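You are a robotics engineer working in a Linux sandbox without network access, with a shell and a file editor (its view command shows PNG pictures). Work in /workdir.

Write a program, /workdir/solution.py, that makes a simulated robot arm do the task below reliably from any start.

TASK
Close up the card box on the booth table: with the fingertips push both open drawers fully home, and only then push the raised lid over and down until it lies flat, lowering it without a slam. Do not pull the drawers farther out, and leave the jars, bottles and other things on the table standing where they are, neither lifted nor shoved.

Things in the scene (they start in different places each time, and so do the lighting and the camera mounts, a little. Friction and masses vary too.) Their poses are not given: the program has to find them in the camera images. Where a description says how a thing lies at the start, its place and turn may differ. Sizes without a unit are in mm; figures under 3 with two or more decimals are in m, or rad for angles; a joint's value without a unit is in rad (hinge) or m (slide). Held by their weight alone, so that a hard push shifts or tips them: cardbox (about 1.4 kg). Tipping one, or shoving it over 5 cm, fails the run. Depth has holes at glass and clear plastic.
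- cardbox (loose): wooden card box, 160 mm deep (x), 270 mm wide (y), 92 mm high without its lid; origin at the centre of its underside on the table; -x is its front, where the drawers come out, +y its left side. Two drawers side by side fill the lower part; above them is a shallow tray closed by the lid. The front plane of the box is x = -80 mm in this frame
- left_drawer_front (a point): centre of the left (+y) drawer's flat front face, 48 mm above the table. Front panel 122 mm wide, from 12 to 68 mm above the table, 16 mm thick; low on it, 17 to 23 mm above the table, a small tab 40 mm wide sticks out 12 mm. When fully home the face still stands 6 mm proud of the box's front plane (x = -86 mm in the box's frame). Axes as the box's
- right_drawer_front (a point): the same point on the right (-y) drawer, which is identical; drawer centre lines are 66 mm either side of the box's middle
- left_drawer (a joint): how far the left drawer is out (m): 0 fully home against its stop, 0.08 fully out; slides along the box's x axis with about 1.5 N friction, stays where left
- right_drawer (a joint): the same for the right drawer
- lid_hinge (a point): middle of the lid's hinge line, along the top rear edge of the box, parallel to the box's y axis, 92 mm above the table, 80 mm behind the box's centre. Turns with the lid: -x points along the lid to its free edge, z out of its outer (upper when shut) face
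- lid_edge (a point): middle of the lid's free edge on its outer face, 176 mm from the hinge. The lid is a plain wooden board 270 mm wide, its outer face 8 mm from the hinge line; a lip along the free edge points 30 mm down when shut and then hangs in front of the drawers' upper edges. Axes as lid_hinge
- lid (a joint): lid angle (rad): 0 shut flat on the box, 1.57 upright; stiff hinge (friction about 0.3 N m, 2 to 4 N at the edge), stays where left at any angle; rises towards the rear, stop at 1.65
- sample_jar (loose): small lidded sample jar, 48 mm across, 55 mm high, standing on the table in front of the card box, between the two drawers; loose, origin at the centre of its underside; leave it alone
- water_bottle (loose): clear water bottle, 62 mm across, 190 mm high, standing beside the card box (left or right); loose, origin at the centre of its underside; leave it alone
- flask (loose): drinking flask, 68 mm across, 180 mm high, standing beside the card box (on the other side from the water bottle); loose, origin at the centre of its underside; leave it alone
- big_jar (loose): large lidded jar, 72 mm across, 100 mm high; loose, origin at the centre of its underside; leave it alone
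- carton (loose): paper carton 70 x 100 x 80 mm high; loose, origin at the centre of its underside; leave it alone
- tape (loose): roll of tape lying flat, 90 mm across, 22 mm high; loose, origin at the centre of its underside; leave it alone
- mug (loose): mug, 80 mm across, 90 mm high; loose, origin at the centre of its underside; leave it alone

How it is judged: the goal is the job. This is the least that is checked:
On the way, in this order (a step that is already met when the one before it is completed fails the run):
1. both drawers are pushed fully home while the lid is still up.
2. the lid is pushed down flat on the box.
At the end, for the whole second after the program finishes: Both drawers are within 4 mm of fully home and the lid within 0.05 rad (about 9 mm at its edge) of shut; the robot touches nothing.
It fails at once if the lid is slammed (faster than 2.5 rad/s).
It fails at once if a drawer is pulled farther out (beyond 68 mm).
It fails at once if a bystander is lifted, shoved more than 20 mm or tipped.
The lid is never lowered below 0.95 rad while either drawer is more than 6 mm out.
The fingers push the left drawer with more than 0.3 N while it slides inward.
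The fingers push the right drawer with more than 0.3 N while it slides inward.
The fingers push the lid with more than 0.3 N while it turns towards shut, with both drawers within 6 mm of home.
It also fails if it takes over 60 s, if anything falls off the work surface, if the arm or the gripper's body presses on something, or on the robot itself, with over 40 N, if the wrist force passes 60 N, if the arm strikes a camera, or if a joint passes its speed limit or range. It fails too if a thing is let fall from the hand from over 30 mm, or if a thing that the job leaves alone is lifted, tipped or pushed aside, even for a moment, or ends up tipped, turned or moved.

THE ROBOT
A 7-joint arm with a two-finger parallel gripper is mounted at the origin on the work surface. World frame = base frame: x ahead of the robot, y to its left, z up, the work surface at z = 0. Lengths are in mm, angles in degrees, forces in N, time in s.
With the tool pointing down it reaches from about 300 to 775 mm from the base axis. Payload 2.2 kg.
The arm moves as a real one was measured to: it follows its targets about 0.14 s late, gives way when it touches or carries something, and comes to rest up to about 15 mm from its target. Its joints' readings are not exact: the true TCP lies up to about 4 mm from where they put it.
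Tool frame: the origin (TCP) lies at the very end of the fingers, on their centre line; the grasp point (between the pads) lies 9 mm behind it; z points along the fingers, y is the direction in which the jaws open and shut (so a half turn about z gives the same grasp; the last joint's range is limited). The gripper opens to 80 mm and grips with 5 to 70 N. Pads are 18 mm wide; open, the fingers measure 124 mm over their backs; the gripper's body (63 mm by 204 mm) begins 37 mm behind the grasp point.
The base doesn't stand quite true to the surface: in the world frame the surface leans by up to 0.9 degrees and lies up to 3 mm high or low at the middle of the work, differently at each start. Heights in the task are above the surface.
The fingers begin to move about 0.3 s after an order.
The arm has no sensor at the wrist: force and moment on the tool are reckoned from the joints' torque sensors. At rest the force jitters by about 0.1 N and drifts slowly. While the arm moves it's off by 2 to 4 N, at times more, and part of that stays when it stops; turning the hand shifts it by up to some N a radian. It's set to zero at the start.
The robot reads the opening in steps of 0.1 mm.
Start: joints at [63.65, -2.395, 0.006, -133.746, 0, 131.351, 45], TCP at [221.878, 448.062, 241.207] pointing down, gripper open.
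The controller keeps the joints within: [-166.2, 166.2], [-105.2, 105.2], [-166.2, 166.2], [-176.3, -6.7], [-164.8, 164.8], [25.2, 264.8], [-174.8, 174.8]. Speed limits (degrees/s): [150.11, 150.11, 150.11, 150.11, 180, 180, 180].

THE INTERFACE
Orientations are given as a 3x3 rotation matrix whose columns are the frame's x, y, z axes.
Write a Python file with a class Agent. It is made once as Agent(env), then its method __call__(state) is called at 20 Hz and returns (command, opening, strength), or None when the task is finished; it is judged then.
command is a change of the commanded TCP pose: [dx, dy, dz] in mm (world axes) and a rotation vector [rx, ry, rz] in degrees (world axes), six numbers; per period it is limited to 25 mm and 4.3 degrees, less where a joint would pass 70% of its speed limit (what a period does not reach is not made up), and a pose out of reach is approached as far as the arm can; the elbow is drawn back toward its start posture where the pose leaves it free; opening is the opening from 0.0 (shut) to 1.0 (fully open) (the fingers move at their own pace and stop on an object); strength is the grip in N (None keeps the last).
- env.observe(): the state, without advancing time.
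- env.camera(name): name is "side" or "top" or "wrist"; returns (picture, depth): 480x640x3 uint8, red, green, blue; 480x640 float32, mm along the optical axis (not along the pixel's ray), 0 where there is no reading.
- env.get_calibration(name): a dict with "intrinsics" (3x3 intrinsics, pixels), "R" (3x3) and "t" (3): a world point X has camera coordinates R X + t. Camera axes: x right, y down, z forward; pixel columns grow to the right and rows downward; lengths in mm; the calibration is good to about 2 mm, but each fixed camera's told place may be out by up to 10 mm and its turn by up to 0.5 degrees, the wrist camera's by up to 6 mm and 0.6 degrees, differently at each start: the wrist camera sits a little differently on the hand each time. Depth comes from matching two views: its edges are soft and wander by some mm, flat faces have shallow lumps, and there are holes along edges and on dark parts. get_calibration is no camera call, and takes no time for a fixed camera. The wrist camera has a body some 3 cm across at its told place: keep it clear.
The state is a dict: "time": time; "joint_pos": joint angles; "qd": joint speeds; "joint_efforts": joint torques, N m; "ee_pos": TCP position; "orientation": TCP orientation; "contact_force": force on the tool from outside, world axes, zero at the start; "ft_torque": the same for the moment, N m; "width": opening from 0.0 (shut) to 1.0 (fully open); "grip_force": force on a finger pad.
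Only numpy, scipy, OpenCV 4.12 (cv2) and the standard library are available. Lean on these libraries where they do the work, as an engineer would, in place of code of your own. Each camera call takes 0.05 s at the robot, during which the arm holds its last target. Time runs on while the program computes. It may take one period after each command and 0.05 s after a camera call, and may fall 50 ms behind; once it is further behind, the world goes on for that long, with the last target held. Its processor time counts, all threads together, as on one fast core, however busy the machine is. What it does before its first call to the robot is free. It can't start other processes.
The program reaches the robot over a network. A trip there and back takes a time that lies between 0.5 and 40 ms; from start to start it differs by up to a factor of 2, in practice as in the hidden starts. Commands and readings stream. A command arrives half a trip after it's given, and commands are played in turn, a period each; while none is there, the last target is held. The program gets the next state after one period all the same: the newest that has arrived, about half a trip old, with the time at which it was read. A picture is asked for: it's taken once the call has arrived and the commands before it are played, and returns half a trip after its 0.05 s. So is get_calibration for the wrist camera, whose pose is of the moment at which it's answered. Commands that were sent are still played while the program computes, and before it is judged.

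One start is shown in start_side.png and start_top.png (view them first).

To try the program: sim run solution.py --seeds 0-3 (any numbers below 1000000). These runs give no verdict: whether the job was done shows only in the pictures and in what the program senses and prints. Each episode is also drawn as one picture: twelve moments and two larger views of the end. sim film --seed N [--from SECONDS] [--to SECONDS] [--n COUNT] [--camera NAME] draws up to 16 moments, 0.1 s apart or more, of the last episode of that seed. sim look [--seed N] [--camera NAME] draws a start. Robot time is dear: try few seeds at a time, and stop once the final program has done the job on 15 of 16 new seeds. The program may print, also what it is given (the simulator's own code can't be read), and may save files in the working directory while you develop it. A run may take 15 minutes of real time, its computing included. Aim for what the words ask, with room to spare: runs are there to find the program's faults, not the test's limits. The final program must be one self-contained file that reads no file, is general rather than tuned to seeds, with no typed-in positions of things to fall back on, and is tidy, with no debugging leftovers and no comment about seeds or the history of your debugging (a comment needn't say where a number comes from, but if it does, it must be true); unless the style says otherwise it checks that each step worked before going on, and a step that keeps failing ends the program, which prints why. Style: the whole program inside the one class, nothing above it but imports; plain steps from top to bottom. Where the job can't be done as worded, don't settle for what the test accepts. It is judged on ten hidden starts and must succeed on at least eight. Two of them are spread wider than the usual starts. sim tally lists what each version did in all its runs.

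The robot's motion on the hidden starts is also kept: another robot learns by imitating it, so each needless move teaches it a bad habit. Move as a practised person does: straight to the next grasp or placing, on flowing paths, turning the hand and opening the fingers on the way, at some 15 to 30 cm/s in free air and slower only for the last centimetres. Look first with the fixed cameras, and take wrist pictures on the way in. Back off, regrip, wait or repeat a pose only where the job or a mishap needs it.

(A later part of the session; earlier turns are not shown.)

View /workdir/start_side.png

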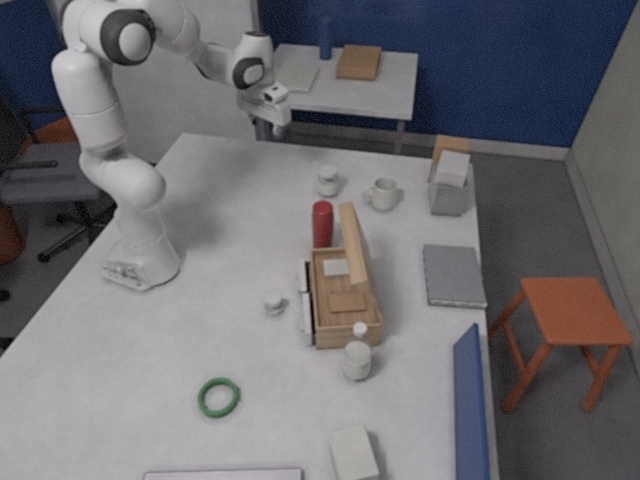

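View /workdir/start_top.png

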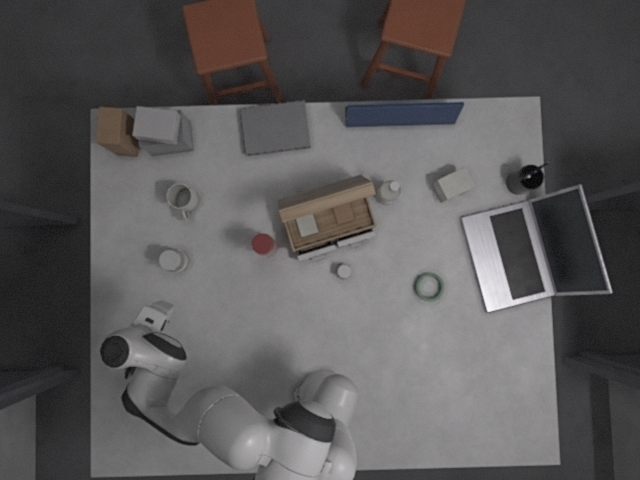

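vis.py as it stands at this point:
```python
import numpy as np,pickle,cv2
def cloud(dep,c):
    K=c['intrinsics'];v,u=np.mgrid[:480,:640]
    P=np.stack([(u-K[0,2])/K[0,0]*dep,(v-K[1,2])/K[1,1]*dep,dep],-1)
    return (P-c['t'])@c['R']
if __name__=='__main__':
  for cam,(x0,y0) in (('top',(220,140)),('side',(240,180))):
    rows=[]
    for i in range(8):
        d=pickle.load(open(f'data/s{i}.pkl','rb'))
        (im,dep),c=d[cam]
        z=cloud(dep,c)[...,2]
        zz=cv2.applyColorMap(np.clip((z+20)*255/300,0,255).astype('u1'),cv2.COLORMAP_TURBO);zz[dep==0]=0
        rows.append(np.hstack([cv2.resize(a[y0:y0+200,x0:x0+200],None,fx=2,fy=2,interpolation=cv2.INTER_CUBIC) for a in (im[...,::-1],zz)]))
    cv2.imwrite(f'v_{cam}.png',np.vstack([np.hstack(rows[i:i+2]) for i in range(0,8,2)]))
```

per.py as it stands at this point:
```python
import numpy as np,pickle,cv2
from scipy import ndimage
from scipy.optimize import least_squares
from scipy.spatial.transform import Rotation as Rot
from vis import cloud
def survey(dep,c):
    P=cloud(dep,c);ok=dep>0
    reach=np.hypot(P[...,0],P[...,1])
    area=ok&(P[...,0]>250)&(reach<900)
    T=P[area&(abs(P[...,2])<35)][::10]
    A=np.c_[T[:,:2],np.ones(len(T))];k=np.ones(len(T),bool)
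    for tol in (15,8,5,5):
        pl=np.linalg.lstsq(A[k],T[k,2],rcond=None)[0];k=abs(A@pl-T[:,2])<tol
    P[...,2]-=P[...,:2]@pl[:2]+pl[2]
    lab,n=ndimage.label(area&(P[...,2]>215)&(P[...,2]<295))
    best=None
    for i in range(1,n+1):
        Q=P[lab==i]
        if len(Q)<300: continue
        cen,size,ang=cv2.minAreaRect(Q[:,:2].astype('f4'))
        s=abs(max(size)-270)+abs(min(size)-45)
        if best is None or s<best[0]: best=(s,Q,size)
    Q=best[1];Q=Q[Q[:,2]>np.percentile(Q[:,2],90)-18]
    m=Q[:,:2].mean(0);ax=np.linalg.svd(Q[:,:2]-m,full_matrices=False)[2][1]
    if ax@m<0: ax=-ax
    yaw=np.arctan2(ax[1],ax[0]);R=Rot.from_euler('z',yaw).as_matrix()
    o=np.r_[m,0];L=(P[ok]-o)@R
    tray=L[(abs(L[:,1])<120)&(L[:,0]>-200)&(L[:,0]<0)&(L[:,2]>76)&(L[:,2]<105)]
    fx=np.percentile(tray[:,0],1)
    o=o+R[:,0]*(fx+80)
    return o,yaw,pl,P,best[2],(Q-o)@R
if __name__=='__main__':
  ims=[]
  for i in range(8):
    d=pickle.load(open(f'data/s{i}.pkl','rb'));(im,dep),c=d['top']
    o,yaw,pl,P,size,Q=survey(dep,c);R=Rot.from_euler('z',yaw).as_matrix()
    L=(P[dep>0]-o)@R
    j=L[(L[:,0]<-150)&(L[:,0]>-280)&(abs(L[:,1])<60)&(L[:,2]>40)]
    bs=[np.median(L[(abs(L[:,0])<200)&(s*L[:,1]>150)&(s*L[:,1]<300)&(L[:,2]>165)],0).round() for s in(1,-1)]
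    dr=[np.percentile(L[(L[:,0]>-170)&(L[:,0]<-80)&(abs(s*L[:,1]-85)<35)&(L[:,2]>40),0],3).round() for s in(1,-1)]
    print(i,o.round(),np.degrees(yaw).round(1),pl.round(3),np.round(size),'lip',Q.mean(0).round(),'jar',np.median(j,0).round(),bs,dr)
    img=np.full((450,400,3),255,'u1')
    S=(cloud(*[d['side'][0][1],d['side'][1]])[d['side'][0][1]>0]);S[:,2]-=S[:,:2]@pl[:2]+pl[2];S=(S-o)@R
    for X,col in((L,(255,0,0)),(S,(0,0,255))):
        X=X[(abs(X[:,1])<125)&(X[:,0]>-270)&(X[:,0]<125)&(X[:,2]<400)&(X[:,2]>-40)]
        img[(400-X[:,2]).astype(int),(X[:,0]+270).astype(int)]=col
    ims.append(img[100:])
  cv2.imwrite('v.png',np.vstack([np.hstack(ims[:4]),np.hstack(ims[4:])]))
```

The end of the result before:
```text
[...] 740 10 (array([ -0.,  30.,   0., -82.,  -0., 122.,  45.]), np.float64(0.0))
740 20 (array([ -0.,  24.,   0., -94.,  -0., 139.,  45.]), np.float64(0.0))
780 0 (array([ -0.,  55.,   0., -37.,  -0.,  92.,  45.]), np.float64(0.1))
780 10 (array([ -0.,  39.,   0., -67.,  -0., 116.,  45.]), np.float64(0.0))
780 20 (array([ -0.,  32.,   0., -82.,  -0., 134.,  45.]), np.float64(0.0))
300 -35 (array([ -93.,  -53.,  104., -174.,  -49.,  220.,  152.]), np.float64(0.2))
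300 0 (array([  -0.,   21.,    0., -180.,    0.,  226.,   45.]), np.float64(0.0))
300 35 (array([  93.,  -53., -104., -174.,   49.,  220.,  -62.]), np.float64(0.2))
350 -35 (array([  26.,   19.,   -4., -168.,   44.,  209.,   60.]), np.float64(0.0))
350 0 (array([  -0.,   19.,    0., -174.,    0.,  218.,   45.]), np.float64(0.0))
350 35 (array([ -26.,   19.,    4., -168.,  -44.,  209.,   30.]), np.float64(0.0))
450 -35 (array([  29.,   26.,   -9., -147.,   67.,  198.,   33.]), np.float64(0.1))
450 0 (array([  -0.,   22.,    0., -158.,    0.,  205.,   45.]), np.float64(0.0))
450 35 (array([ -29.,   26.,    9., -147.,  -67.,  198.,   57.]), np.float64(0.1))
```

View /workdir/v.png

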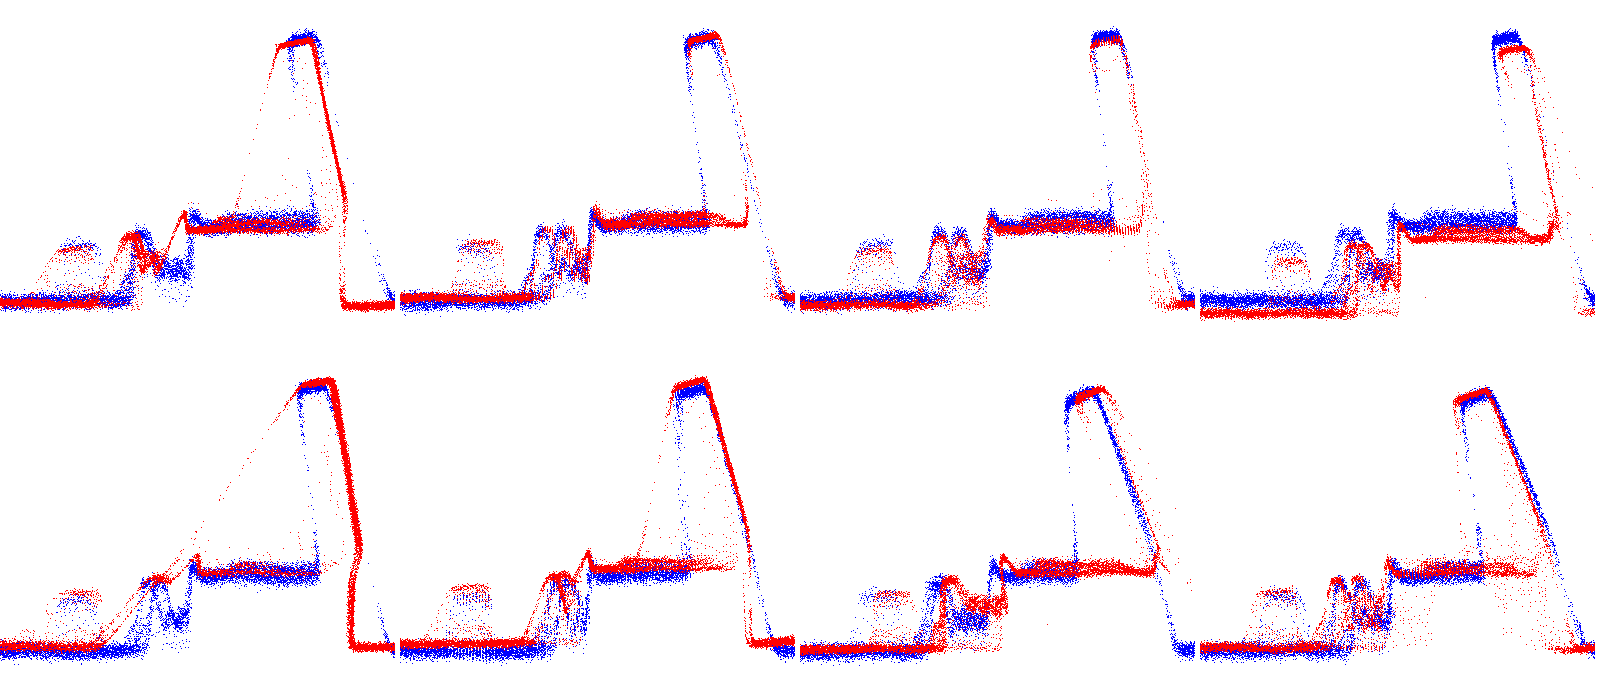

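```bash
cd /workdir; python3 - <<'E'
src=open('per.py').read().split("if __name__")[0].replace("from vis import cloud\n",open('vis.py').read().split("if __name__")[0])
src+='''
import time
def tool(yaw,tilt): return Rot.from_euler('ZYX',[yaw,-tilt,180],degrees=True)
class Agent:
    def __init__(s,env):
        s.env=env;s.log=[];s.pics=[];s.g=s.run();s.st=env.observe()
        s.p=s.st['ee_pos'].copy();s.r=Rot.from_matrix(s.st['orientation'])
    def __call__(s,st):
        s.st=st;s.log.append((st,s.p.copy(),s.r.as_matrix()))
        return next(s.g,None)
    def go(s,p,r,T,shots=()):
        p0,r0=s.p.copy(),s.r;n=int(T*20);rv=(r*r0.inv()).as_rotvec()
        for i in range(1,n+1):
            u=i/n;u=u*u*(3-2*u)
            pn=p0+(p-p0)*u;rn=Rot.from_rotvec(rv*u)*r0
            c=np.r_[pn-s.p,(rn*s.r.inv()).as_rotvec(degrees=True)];s.p,s.r=pn,rn
            yield c,1.0,None
            if i in shots: s.shot()
    def shot(s):
        e=s.env;a=e.observe();im=e.camera('wrist');b=e.observe();c=e.get_calibration('wrist');d=e.observe()
        s.pics.append((im,c,a,b,d))
    def run(s):
        (im,dep),c=s.env.camera('top'),s.env.get_calibration('top')
        o,yaw,pl,P,size,Q=survey(dep,c);R=Rot.from_euler('z',yaw).as_matrix();o[2]=o[:2]@pl[:2]+pl[2]
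        r=tool(np.degrees(yaw),20);W=lambda *x:o+R@np.array(x,float)
        yield from s.go(W(-170,0,240),r,2.5,(36,42))
        yield from s.go(s.p,r,0.8);s.shot()
        yield from s.go(W(-170,0,150),r,1.0,(10,))
        yield from s.go(s.p,r,0.8);s.shot()
        yield from s.go(W(-170,0,90),r,0.8)
        yield from s.go(s.p,r,0.8);s.shot()
        yield from s.go(W(-170,0,55),r,0.8)
        yield from s.go(s.p,r,0.8);s.shot()
        p0=s.p.copy()
        for i in range(60):
            yield from s.go(s.p+R[:,0]*1.7,r,0.051)
        yield from s.go(s.p,r,0.8);s.shot()
        yield from s.go(W(-125,0,120),r,0.8)
        yield from s.go(s.p,r,0.8);s.shot()
        pickle.dump((s.log,s.pics,o,R,pl),open(f'/workdir/data/e{int(o[0])}.pkl','wb'))
'''
open('explore.py','w').write(src)
E
sim run explore.py --seeds 1-2; ls data pics
```

```text
seed 1: ran (15.55 s)
  peaks (forces smoothed over 0.04 s; joint_speed as a share of its limit): {'wrist_N': 4.55, 'joint_speed': 0.45}
seed 2: ran (15.54 s)
  peaks (forces smoothed over 0.04 s; joint_speed as a share of its limit): {'wrist_N': 5.69, 'joint_speed': 0.7}
seed 1 drawn, picture: /workdir/pics/film_10_1.png
seed 2 drawn, picture: /workdir/pics/film_10_2.png
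2 run
data:
e574.pkl
e630.pkl
s0.pkl
s1.pkl
s2.pkl
s3.pkl
s4.pkl
s5.pkl
s6.pkl
s7.pkl

pics:
film_10_1.png
film_10_2.png
```

View /workdir/pics/film_10_1.png

```bash
cd /workdir; cat > an.py <<'E'
import numpy as np,pickle,cv2
from vis import cloud
from scipy.spatial.transform import Rotation as Rot
np.set_printoptions(suppress=True,linewidth=200,precision=1)
for f in ('e630','e574'):
    log,pics,o,R,pl=pickle.load(open(f'data/{f}.pkl','rb'))
    for st,p,r in log[::3]:
        print(f"{st['time']:.2f}",(p-o)@R,(st['ee_pos']-o)@R,st['contact_force']@R,Rot.from_matrix(R.T@st['orientation']@r.T@R).as_rotvec(degrees=True))
    rows=[]
    for (im,dep),c,a,b,d in pics:
        print(a['time'],b['time'],d['time'])
        z=cloud(dep,c)[...,2]
        zz=cv2.applyColorMap(np.clip((z+20)*255/160,0,255).astype('u1'),cv2.COLORMAP_TURBO);zz[dep==0]=0
        rows.append(cv2.resize(np.hstack([im[...,::-1],zz]),None,fx=.7,fy=.7,interpolation=cv2.INTER_AREA))
    rows=rows[1:]
    cv2.imwrite(f+'.png',np.vstack([np.hstack(rows[i:i+2]) for i in range(0,8,2)]))
E
python3 an.py
```

View /workdir/e630.png

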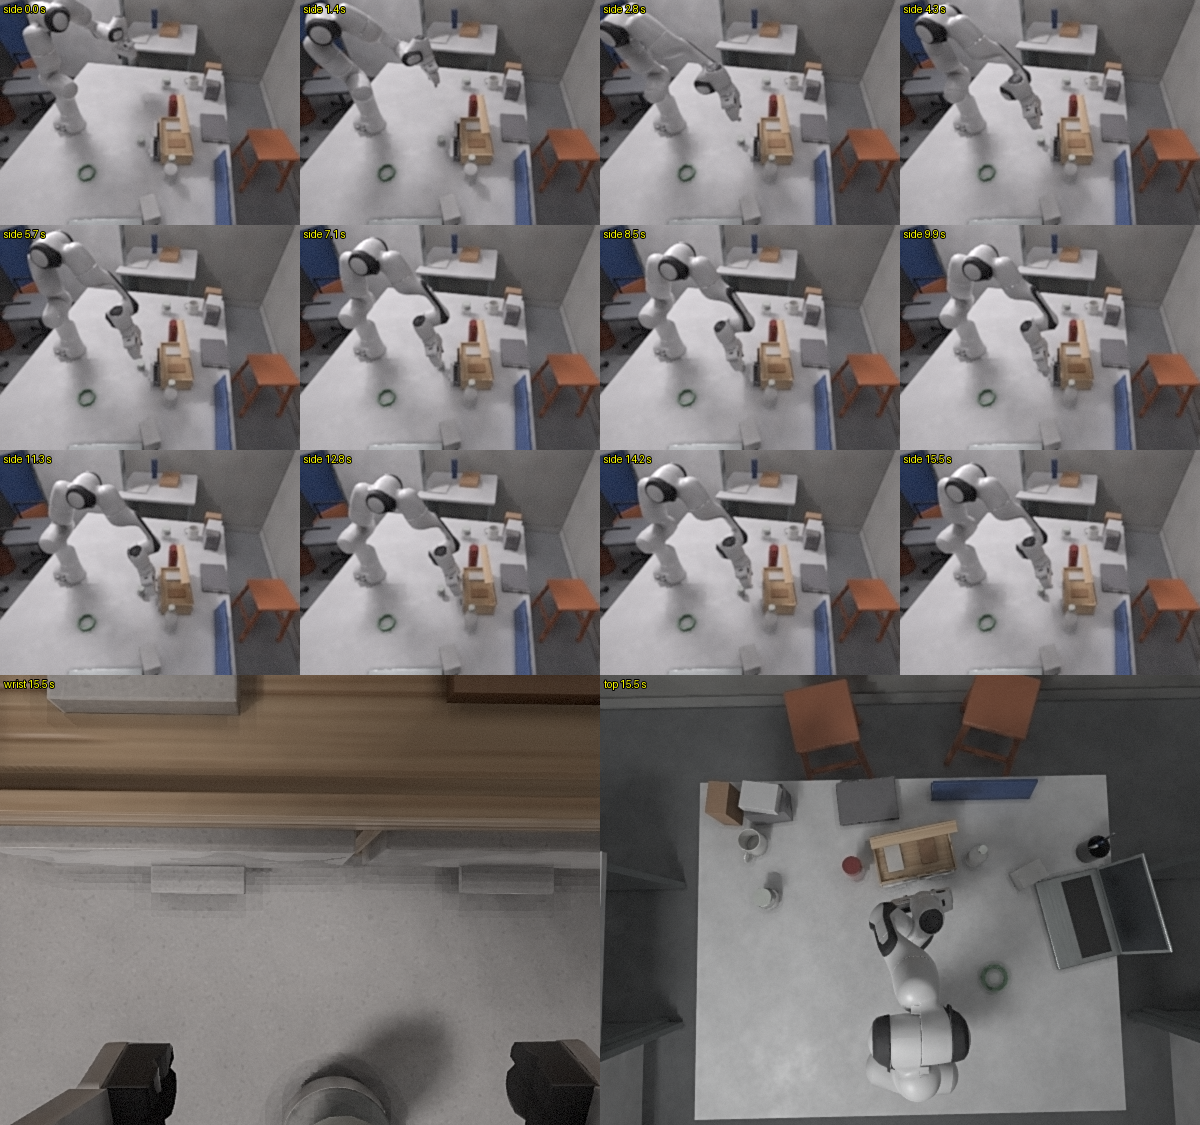

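```text
0.00 [-313.   535.   248.7] [-313.   535.   248.7] [0. 0. 0.] [-0. -0.  0.]
0.20 [-311.5  529.5  248.6] [-313.   534.9  248.7] [-0.   0.2  0.1] [-0.1  0.2  0.5]
0.35 [-307.3  513.7  248.4] [-311.4  531.   246.4] [0.2 2.  0.5] [-0.6  0.9  1.6]
0.50 [-300.8  489.2  248. ] [-304.4  518.7  242. ] [-0.1  2.7  0.3] [-1.   1.9  2.5]
0.65 [-292.2  457.4  247.5] [-294.1  495.4  239.3] [ 1.   2.2 -0.1] [-1.1  2.5  3.2]
0.80 [-282.1  419.4  246.8] [-282.3  462.3  239.1] [-0.8  2.1 -0.9] [-1.3  2.9  3.9]
0.95 [-270.7  376.9  246.1] [-270.4  422.1  239.8] [-0.8  3.9  0.2] [-1.4  3.   4.4]
1.10 [-258.5  331.2  245.4] [-258.4  377.1  240.1] [-0.1  0.4 -0.3] [-1.4  3.1  4.7]
1.25 [-245.8  283.5  244.6] [-246.4  329.1  240. ] [-0.4  1.5  0.7] [-1.3  3.1  4.5]
1.40 [-232.9  235.5  243.8] [-234.9  280.   239.6] [-1.1  0.1  1.1] [-1.2  3.1  3.9]
1.55 [-220.3  188.3  243.1] [-223.8  231.4  239.2] [-0.3  1.6  0.1] [-0.9  2.9  3.5]
1.70 [-208.3  143.5  242.3] [-212.9  183.8  239. ] [-1.   0.5 -0.8] [-0.6  2.7  3.3]
1.85 [-197.4  102.3  241.7] [-204.   139.5  240.9] [-2.7  1.1 -0.8] [-0.2  2.2  3. ]
2.06 [-187.7   66.3  241.1] [-198.7   95.2  243.2] [-2.2  1.4 -0.5] [0.  1.3 2.5]
2.21 [-179.8   36.7  240.6] [-194.2   68.1  243.1] [-2.5  1.1 -1.7] [0.  0.9 2.6]
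2.42 [-174.    15.   240.2] [-186.5   36.1  242. ] [-2.6  2.6 -0.8] [0.1 0.7 1.8]
2.57 [-170.7    2.5  240. ] [-180.7   19.8  241.3] [-2.9  1.8 -1.3] [0.3 0.5 1.3]
2.72 [-170.    0.  240.] [-176.7    8.1  240.4] [-3.   2.3 -1.5] [0.3 0.4 0.4]
2.87 [-170.    0.  240.] [-175.3    3.4  239.2] [-3.3  2.4 -1.4] [0.3 0.4 0. ]
3.02 [-170.    0.  240.] [-175.     3.3  239.1] [-3.6  2.6 -1.4] [ 0.3  0.4 -0. ]
3.17 [-170.    0.  240.] [-174.7    3.8  239.7] [-3.6  2.5 -1.5] [ 0.3  0.4 -0. ]
3.32 [-170.    0.  240.] [-174.7    3.7  240.1] [-3.6  2.5 -1.5] [ 0.3  0.3 -0. ]
3.47 [-170.    0.  240.] [-174.7    3.6  240.1] [-3.6  2.5 -1.4] [ 0.3  0.3 -0. ]
3.67 [-170.     0.   234.5] [-174.7    3.5  239.7] [-3.5  2.7 -1.3] [ 0.3  0.3 -0. ]
3.82 [-170.     0.   220.6] [-173.5    3.   236.3] [-3.3  3.6 -1.5] [ 0.5  0.1 -0. ]
3.97 [-170.     0.   201.7] [-172.9    0.5  225. ] [-2.9  2.1  0.3] [ 0.6 -0.  -0.2]
4.17 [-170.     0.   181.7] [-173.     0.8  200.1] [-2.3  1.8 -0.5] [ 0.6  0.2 -0.2]
4.33 [-170.    -0.   164.1] [-173.5    2.7  183. ] [-3.2  1.8 -0.4] [ 1.1  0.  -0.2]
4.47 [-170.    -0.   152.5] [-177.1    3.8  165.3] [-4.1  0.4 -1.6] [ 1.2  0.  -0.1]
4.62 [-170.   -0.  150.] [-177.8    2.8  153.4] [-3.8  0.1 -1. ] [0.8 0.3 0. ]
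4.78 [-170.   -0.  150.] [-175.    4.  149.] [-3.4  1.2 -0.4] [0.4 0.6 0.2]
4.92 [-170.   -0.  150.] [-173.8    4.3  148.8] [-3.5  0.8 -0.1] [0.4 0.6 0.2]
5.08 [-170.   -0.  150.] [-173.8    3.3  148.9] [-3.4  0.8 -0.1] [0.4 0.6 0.1]
5.22 [-170.   -0.  150.] [-173.9    2.9  148.8] [-3.   1.2  0.3] [0.4 0.6 0. ]
5.38 [-170.   -0.  150.] [-173.9    3.   148.8] [-3.1  1.2  0.4] [0.4 0.5 0. ]
5.58 [-170.    -0.   144.5] [-173.9    3.1  148.7] [-3.   1.   0.7] [ 0.5  0.5 -0. ]
5.73 [-170.   -0.  131.] [-175.5    4.2  145.8] [-3.2  1.1  1.6] [ 0.8  0.  -0.1]
5.88 [-170.    -0.   114.4] [-177.3    5.2  136.2] [-3.7  0.8  0.9] [ 0.9 -0.4  0. ]
6.03 [-170.    -0.    99.4] [-178.1    5.4  120.8] [-3.8  0.8  1. ] [ 0.7 -0.4  0.1]
6.18 [-170.    -0.    90.7] [-177.7    4.7  104.2] [-4.   1.1 -0.5] [0.5 0.  0.3]
6.33 [-170.   -0.   90.] [-176.1    3.1   92.4] [-4.6  2.2 -0.8] [0.5 0.5 0.3]
6.48 [-170.   -0.   90.] [-174.2    1.9   88.5] [-4.1  1.7 -0.7] [0.5 0.7 0.3]
6.63 [-170.   -0.   90.] [-173.2    2.1   88.8] [-3.7  1.8 -0.5] [0.4 0.6 0.3]
6.78 [-170.   -0.   90.] [-172.9    2.4   89. ] [-3.8  1.8 -0.4] [0.4 0.5 0.3]
6.93 [-170.   -0.   90.] [-172.8    2.5   89. ] [-3.7  1.9 -0.5] [0.4 0.5 0.2]
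7.13 [-170.    -0.    89.6] [-172.9    2.4   89. ] [-3.7  1.7 -0.4] [0.5 0.4 0.1]
7.28 [-170.    -0.    84.5] [-173.1    2.7   88.9] [-3.5  1.5 -0.3] [0.5 0.4 0.2]
7.43 [-170.    -0.    75.8] [-174.6    3.7   86.9] [-3.7  1.3  0.3] [0.5 0.1 0.2]
7.58 [-170.    -0.    66.1] [-175.9    4.    80.4] [-3.7  1.6  0.8] [ 0.6 -0.1  0.2]
7.73 [-170.    -0.    58.2] [-176.2    3.8   70.8] [-2.3  0.9  0.8] [ 0.7 -0.1  0.3]
7.88 [-170.   -0.   55.] [-175.3    4.1   61.5] [-2.1  0.7  0.5] [0.7 0.  0.3]
8.03 [-170.   -0.   55.] [-174.6    1.2   56.2] [-1.8  0.   0.9] [0.6 0.3 0.2]
8.18 [-170.   -0.   55.] [-174.1   -0.7   55.3] [-1.7  0.5  1.3] [0.3 0.4 0.1]
8.33 [-170.   -0.   55.] [-173.8   -0.7   55.6] [-1.9  0.6  1.2] [-0.   0.4  0.2]
8.48 [-170.   -0.   55.] [-173.6   -0.5   55.9] [-2.2  0.7  1.1] [-0.3  0.5  0.4]
8.63 [-170.   -0.   55.] [-173.4   -0.7   55.9] [-2.5  0.8  1.3] [-0.3  0.4  0.5]
8.84 [-166.6   -0.    55. ] [-173.1   -1.    56.1] [-2.7  0.7  1.2] [-0.4  0.4  0.6]
8.99 [-161.5   -0.    55. ] [-170.9   -0.6   57. ] [-3.1  1.   0.4] [-0.4  0.2  0.7]
9.14 [-156.4   -0.    55. ] [-166.2    0.    58.4] [-3.2 -0.2  0.6] [-0.3 -0.1  0.4]
9.29 [-151.3   -0.    55. ] [-160.8    0.4   58.9] [-3.2  1.1  0.4] [-0.3 -0.2  0.3]
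9.44 [-146.2   -0.    55. ] [-155.7    0.6   58.7] [-3.3  0.4  0.2] [-0.2 -0.2  0.3]
9.59 [-141.1   -0.    55. ] [-150.6    0.6   58.4] [-3.   1.1  0.5] [-0.2 -0.2  0.3]
9.74 [-136.   -0.   55.] [-145.6    0.2   58.2] [-2.9  1.2  1.1] [-0.2 -0.2  0.3]
9.89 [-130.9   -0.    55. ] [-140.5   -0.3   58.2] [-4.2  1.2  0. ] [-0.2 -0.2  0.3]
10.04 [-125.8   -0.    55. ] [-136.2   -0.7   57.9] [-5.7  1.3  1. ] [-0.2 -0.2  0.3]
10.19 [-120.7   -0.    55. ] [-132.6   -0.9   58.1] [-4.7  1.5  0.8] [-0.2 -0.1  0.2]
10.34 [-115.6   -0.    55. ] [-128.3   -0.8   58. ] [-4.9  0.7  0.5] [-0.2  0.   0.3]
10.49 [-110.5   -0.    55. ] [-123.3   -0.7   58. ] [-4.2  0.8  1.3] [-0.2  0.   0.3]
10.64 [-105.4   -0.    55. ] [-118.1   -0.5   57.9] [-4.2  0.3  0.3] [-0.2  0.1  0.3]
10.79 [-100.3   -0.    55. ] [-113.7   -0.5   57.7] [-5.5 -0.3  1.8] [-0.2  0.2  0.4]
10.94 [-95.2  -0.   55. ] [-110.    -0.5   57.8] [-5.2 -0.1  0.8] [-0.2  0.3  0.4]
11.09 [-90.1  -0.   55. ] [-105.4   -0.6   57.8] [-5.1  0.4  0.6] [-0.2  0.4  0.5]
11.24 [-85.  -0.  55.] [-100.4   -0.6   57.8] [-5.7 -0.6  0.4] [-0.1  0.4  0.5]
11.39 [-79.9  -0.   55. ] [-95.2  -0.6  57.8] [-5.  -0.5  0.7] [-0.1  0.4  0.5]
11.54 [-74.8  -0.   55. ] [-90.2  -0.6  57.7] [-5.2 -0.7  0.7] [-0.1  0.4  0.5]
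11.69 [-69.7  -0.   55. ] [-85.5  -0.5  57.7] [-6.2 -0.7  0.5] [-0.1  0.5  0.5]
11.84 [-68.  -0.  55.] [-81.   -0.   57.6] [-6.5 -1.4  0.8] [-0.1  0.5  0.4]
11.99 [-68.  -0.  55.] [-78.6   0.2  57.6] [-6.6 -1.1  0.8] [-0.   0.5  0.4]
12.14 [-68.  -0.  55.] [-77.1   0.1  57.6] [-6.6 -1.   1. ] [0.1 0.5 0.4]
12.29 [-68.  -0.  55.] [-75.7  -0.1  57.6] [-6.7 -0.6  1.6] [0.1 0.4 0.5]
12.44 [-68.  -0.  55.] [-74.2  -0.3  57.6] [-7.1 -0.7  2. ] [0.1 0.3 0.5]
12.65 [-68.6  -0.   55.7] [-72.5  -0.6  57.5] [-7.   0.3  2.6] [0.2 0.3 0.5]
12.80 [-76.9  -0.   65.2] [-72.4  -0.7  57.4] [-5.6  0.6  2.3] [0.1 0.3 0.5]
12.95 [-91.2  -0.   81.4] [-74.1  -1.1  58.4] [-2.   0.3 -0.6] [0.  0.3 0.4]
13.10 [-107.    -0.    99.4] [-81.7  -3.4  67.8] [-1.9  0.6 -1.4] [-0.2  0.2  0.2]
13.25 [-119.7   -0.   114. ] [-93.7  -5.5  86.2] [-1.4  1.3 -0.2] [-0.6 -0.2  0.1]
13.40 [-125.    0.  120.] [-106.6   -4.2  104.3] [-1.9 -0.2  0.4] [-0.6 -0.5  0.1]
13.55 [-125.    0.  120.] [-115.7   -3.   114.5] [-1.1  1.5  0.3] [-0.6 -0.5  0.2]
13.70 [-125.    0.  120.] [-119.4   -2.3  115.7] [-1.2  1.  -0.5] [-0.6 -0.4  0.2]
13.85 [-125.    0.  120.] [-120.3   -1.9  114.9] [-0.9  1.4 -0.9] [-0.5 -0.2  0.2]
14.00 [-125.    0.  120.] [-120.3   -1.8  114.8] [-0.9  1.3 -0.9] [-0.4 -0.2  0.3]
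14.15 [-125.    0.  120.] [-120.2   -1.8  114.9] [-1.   1.3 -0.8] [-0.3 -0.2  0.3]
1.85 1.9083 1.9083
2.2083 2.2583 2.2667
3.4667 3.5167 3.5167
4.0167 4.075 4.075
5.375 5.425 5.4333
7.0333 7.0833 7.0833
8.6833 8.7417 8.7417
12.5417 12.5917 12.6
14.2 14.25 14.25
0.00 [-305.3  362.5  233.6] [-305.3  362.5  233.6] [0. 0. 0.] [0. 0. 0.]
0.20 [-303.9  358.8  233.7] [-305.2  362.5  233.6] [-0.2  0.   0. ] [-0.1  0.2  0.6]
0.35 [-299.9  348.1  233.8] [-304.   360.   232.2] [-0.3  0.4  0. ] [-0.5  0.9  1.9]
0.50 [-293.7  331.5  234.1] [-298.   352.2  228.7] [-0.4  0.9  0.7] [-1.   1.7  3. ]
0.65 [-285.7  309.9  234.5] [-289.1  337.7  226.2] [ 1.2  1.5 -0.4] [-1.1  2.5  3.7]
0.80 [-276.1  284.2  235. ] [-278.8  316.1  226.4] [ 0.   0.2 -0.6] [-1.3  2.8  4.2]
0.95 [-265.3  255.4  235.5] [-267.9  289.4  227.8] [-0.8  0.2  0.2] [-1.4  2.9  4.6]
1.10 [-253.7  224.4  236. ] [-256.5  259.4  229.2] [-1.4 -0.8  1. ] [-1.4  3.   5. ]
1.25 [-241.7  192.1  236.6] [-244.6  227.   230.1] [-0.   1.1  1.3] [-1.5  3.1  5.2]
1.40 [-229.5  159.6  237.2] [-232.5  193.6  230.8] [ 0.3  0.3 -0.2] [-1.4  3.1  5.2]
1.55 [-217.6  127.6  237.7] [-220.7  160.1  231.7] [-0.5 -1.5 -0.2] [-1.3  3.1  5.2]
1.70 [-206.3   97.2  238.3] [-209.4  127.5  232.4] [-2.5 -0.7 -0.3] [-1.2  3.   5. ]
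1.85 [-195.9   69.4  238.8] [-198.8   96.7  233.1] [-1.2 -1.1 -1.8] [-1.   2.8  4.7]
2.06 [-186.8   44.9  239.2] [-188.6   65.3  233.6] [-0.7 -0.9 -0.8] [-0.8  2.5  3.7]
2.21 [-179.3   24.9  239.6] [-181.3   46.   234.2] [-1.7 -0.3  0.3] [-0.6  2.4  3.6]
2.41 [-173.8   10.2  239.8] [-174.    23.5  235.2] [-0.7 -0.7  0.9] [-0.4  2.   2.6]
2.56 [-170.6    1.7  240. ] [-170.3   11.7  236.3] [-1.   0.  -1.6] [-0.2  1.7  2. ]
2.71 [-170.   -0.  240.] [-168.     3.7  237.1] [-0.9 -1.4  0.2] [-0.1  1.3  1.1]
2.86 [-170.   -0.  240.] [-167.4    1.1  237.2] [-0.5 -0.8  0.1] [-0.   1.2  0.7]
3.01 [-170.   -0.  240.] [-167.4    0.9  237.1] [-0.5 -0.7 -0.1] [-0.   1.2  0.7]
3.16 [-170.   -0.  240.] [-167.4    0.6  237.1] [-0.3 -0.8  0. ] [-0.   1.1  0.7]
3.31 [-170.   -0.  240.] [-167.3    0.4  237.2] [-0.3 -1.   0.2] [-0.2  1.1  0.7]
3.46 [-170.   -0.  240.] [-167.4    0.2  237.3] [ 0.1 -1.   0.2] [-0.3  1.   0.7]
3.67 [-170.    -0.   234.5] [-167.5    0.   237.1] [ 0.2 -1.3  0.7] [-0.4  0.9  0.7]
3.82 [-170.    -0.   220.6] [-169.     0.   234.2] [-0.3 -1.1  2.2] [-0.3  0.6  0.7]
3.97 [-170.    -0.   201.7] [-171.5   -0.   224. ] [-0.3 -1.5  2.1] [-0.1  0.2  0.8]
4.17 [-170.    -0.   181.7] [-173.3   -0.3  201.4] [-1.  -2.1  1.8] [0.1 0.2 0.7]
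4.32 [-170.    -0.   164.1] [-172.5   -0.3  184.9] [ 0.3 -1.5  1.7] [0.1 0.2 0.6]
4.47 [-170.    -0.   152.5] [-172.1   -0.5  167.8] [ 1.3 -0.4  1.8] [-0.1  0.3  0.5]
4.62 [-170.   -0.  150.] [-173.    -0.9  153.9] [ 0.8 -0.2  1.7] [-0.2  0.6  0.4]
4.77 [-170.   -0.  150.] [-173.7   -1.6  148. ] [ 0.8 -0.9  1.3] [-0.1  0.8  0.4]
4.92 [-170.   -0.  150.] [-173.7   -1.4  147.9] [ 1.1 -1.1  1.7] [-0.1  0.8  0.4]
5.07 [-170.   -0.  150.] [-173.7   -1.   147.8] [ 1.  -1.1  1.5] [-0.1  0.8  0.5]
5.22 [-170.   -0.  150.] [-173.7   -0.9  147.9] [ 1.  -1.1  1.5] [-0.2  0.8  0.5]
5.37 [-170.   -0.  150.] [-173.7   -1.   147.9] [ 1.  -1.   1.6] [-0.2  0.8  0.5]
5.58 [-170.    -0.   144.5] [-173.5   -1.   148. ] [ 0.8 -1.1  1.7] [-0.2  0.7  0.5]
5.72 [-170.   -0.  131.] [-173.8   -0.2  146.2] [ 1.3 -1.6  2.7] [-0.5  0.3  0.6]
5.88 [-170.    -0.   114.4] [-177.4    0.5  136.6] [-0.4 -1.3  2.5] [-1.3 -0.1  0.8]
6.03 [-170.    -0.    99.4] [-180.    -1.4  124.2] [-0.5 -0.7  1.5] [-1.5 -0.2  0.6]
6.17 [-170.    -0.    90.7] [-179.7   -2.   111.9] [-0.6 -0.1  1. ] [-1.2 -0.3  0.3]
6.33 [-170.   -0.   90.] [-176.3   -3.8  101.7] [ 0.4 -2.7 -0. ] [-0.9  0.1 -0.2]
6.47 [-170.   -0.   90.] [-173.2   -3.5   96.9] [-0.9 -2.  -0.4] [-0.7  0.5 -0.1]
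6.62 [-170.   -0.   90.] [-172.4   -2.5   96.4] [-1.4 -2.1 -0.1] [-0.7  0.5 -0. ]
6.78 [-170.   -0.   90.] [-172.4   -2.1   96.4] [-1.2 -2.1 -0.3] [-0.7  0.4  0. ]
6.92 [-170.   -0.   90.] [-172.3   -2.3   96.4] [-1.1 -2.  -0.3] [-0.7  0.4  0. ]
7.12 [-170.    -0.    89.6] [-172.3   -2.4   96.4] [-1.2 -2.  -0.2] [-0.7  0.4  0. ]
7.28 [-170.    -0.    84.5] [-173.3   -2.4   96.3] [-1.3 -1.9  0.3] [-0.8  0.3  0.1]
7.42 [-170.    -0.    75.8] [-175.6   -2.6   94.3] [-0.9 -1.1  0.2] [-1.  -0.1  0.2]
7.58 [-170.    -0.    66.1] [-177.3   -3.1   88.1] [-1.8 -1.2  0.6] [-1.  -0.3  0.1]
7.72 [-170.    -0.    58.2] [-177.2   -1.3   78.8] [-1.6 -1.9 -0.9] [-0.7 -0.2  0.2]
7.88 [-170.   -0.   55.] [-175.6    0.8   69.4] [-1.6 -1.3 -0.8] [-0.5  0.1  0.3]
8.03 [-170.   -0.   55.] [-173.7    1.2   64. ] [-1.1 -1.9  0. ] [-0.2  0.4  0.2]
8.18 [-170.   -0.   55.] [-172.9    0.9   63. ] [-1.5 -1.4  0.3] [ 0.   0.4 -0.1]
8.32 [-170.   -0.   55.] [-172.     1.1   63.7] [-1.5 -1.4 -0.1] [ 0.1  0.2 -0.3]
8.47 [-170.   -0.   55.] [-171.1    1.5   64.4] [-1.  -1.6 -0.1] [ 0.2  0.1 -0.4]
8.62 [-170.   -0.   55.] [-170.3    1.7   65. ] [-1.5 -2.  -0.4] [ 0.2 -0.1 -0.5]
8.83 [-166.6   -0.    55. ] [-169.6    1.4   65.4] [-1.3 -2.1 -0.5] [ 0.2 -0.2 -0.5]
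8.98 [-161.5   -0.    55. ] [-168.7    0.4   65.5] [-0.9 -1.7 -0.7] [-0.  -0.2 -0.2]
9.13 [-156.4   -0.    55. ] [-165.    -0.1   66. ] [-1.6 -1.8 -0.6] [-0.1 -0.3 -0.1]
9.28 [-151.3   -0.    55. ] [-159.9   -0.1   66.2] [-1.5 -2.5 -0.9] [-0.2 -0.3 -0.1]
9.43 [-146.2   -0.    55. ] [-154.8    0.    66.1] [-2.  -2.  -0.2] [-0.2 -0.3 -0.1]
9.58 [-141.1   -0.    55. ] [-149.7    0.1   65.9] [-2.7 -2.1  0.1] [-0.1 -0.3 -0. ]
9.73 [-136.   -0.   55.] [-144.6    0.3   65.9] [-2.2 -1.8  0.6] [-0.1 -0.3 -0. ]
9.88 [-130.9   -0.    55. ] [-139.5    0.3   65.9] [-2.4 -1.5 -0.4] [-0.  -0.3 -0.1]
10.03 [-125.8   -0.    55. ] [-134.5    0.3   66.1] [-2.5 -1.5 -0. ] [ 0.  -0.3 -0.1]
10.18 [-120.7   -0.    55. ] [-129.4    0.3   66.2] [-2.2 -2.  -1.1] [ 0.1 -0.3 -0.1]
10.33 [-115.6   -0.    55. ] [-124.4   -0.2   66.3] [-1.6 -1.8 -1.2] [ 0.2 -0.3 -0.1]
10.48 [-110.5   -0.    55. ] [-119.4   -0.9   66.1] [-2.1 -2.  -1.6] [ 0.2 -0.3 -0.2]
10.63 [-105.4   -0.    55. ] [-114.3   -1.1   65.9] [-1.8 -2.2 -1.3] [ 0.1 -0.2 -0.2]
10.78 [-100.3   -0.    55. ] [-109.3   -0.9   65.8] [-1.6 -1.9 -0.7] [ 0.1 -0.2 -0.2]
10.93 [-95.2  -0.   55. ] [-104.6   -0.8   65.7] [-2.1 -2.7 -0.8] [-0.  -0.2 -0.2]
11.08 [-90.1  -0.   55. ] [-99.9  -0.9  65.8] [-1.2 -2.8 -0.8] [-0.1 -0.1 -0.2]
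11.23 [-85.  -0.  55.] [-95.   -1.2  65.5] [-5.5 -2.5  3.1] [-0.2 -0.1 -0.3]
11.38 [-79.9  -0.   55. ] [-92.7  -1.1  65.5] [-6.  -2.6  2.4] [-0.3  0.1 -0.3]
11.53 [-74.8  -0.   55. ] [-89.9  -1.   65.6] [-6.2 -2.6  2.2] [-0.4  0.3 -0.3]
11.68 [-69.7  -0.   55. ] [-85.5  -1.   65.7] [-6.  -2.5  1.9] [-0.4  0.3 -0.3]
11.83 [-68.  -0.  55.] [-80.6  -1.1  65.6] [-4.7 -2.2  3.1] [-0.5  0.4 -0.3]
11.98 [-68.  -0.  55.] [-78.1  -1.1  65.6] [-5.5 -2.1  3.8] [-0.5  0.3 -0.3]
12.13 [-68.  -0.  55.] [-76.7  -1.1  65.6] [-5.1 -2.3  3. ] [-0.5  0.3 -0.3]
12.28 [-68.  -0.  55.] [-75.3  -1.1  65.6] [-5.  -2.4  3.1] [-0.5  0.2 -0.3]
12.43 [-68.  -0.  55.] [-73.8  -1.   65.6] [-5.1 -2.6  3.2] [-0.5  0.2 -0.3]
12.63 [-68.6  -0.   55.7] [-71.8  -0.9  65.6] [-5.2 -2.9  3.1] [-0.6  0.1 -0.3]
12.78 [-76.9  -0.   65.2] [-71.6  -0.8  65.3] [-4.3 -3.3  3.9] [-0.5  0.2 -0.3]
12.93 [-91.2  -0.   81.4] [-73.1  -1.1  66.4] [-0.3 -3.3 -0.4] [-0.2  0.4 -0.2]
13.08 [-107.    -0.    99.4] [-79.4   2.2  75.9] [ 0.5 -2.5 -1.5] [ 0.4  0.4 -0.1]
13.23 [-119.7    0.   114. ] [-90.3   6.9  94.8] [-1.6 -1.4 -0.7] [1.2 0.  0. ]
13.38 [-125.    0.  120.] [-103.5    6.2  112.9] [-1.3 -2.3  0.1] [ 1.2 -0.2  0.1]
13.53 [-125.    0.  120.] [-114.3    4.   122.5] [-2.2 -1.   0.5] [ 0.6 -0.4  0.2]
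13.68 [-125.    0.  120.] [-119.1    2.5  123.6] [-0.2 -0.9 -0.4] [ 0.5 -0.2  0.1]
13.83 [-125.    0.  120.] [-120.     1.6  122.9] [ 0.1 -1.1 -0.9] [ 0.5 -0.1  0. ]
13.98 [-125.    0.  120.] [-119.7    1.1  122.8] [ 0.1 -1.  -1. ] [ 0.5 -0.1 -0. ]
14.13 [-125.    0.  120.] [-119.6    1.2  122.7] [ 0.  -0.9 -0.9] [ 0.4 -0.1 -0. ]
1.85 1.9083 1.9083
2.2083 2.2583 2.2583
3.4583 3.5167 3.5167
4.0167 4.0667 4.0667
5.3667 5.425 5.425
7.025 7.075 7.075
8.675 8.7333 8.7333
12.5333 12.5833 12.5833
14.1833 14.2417 14.2417
```

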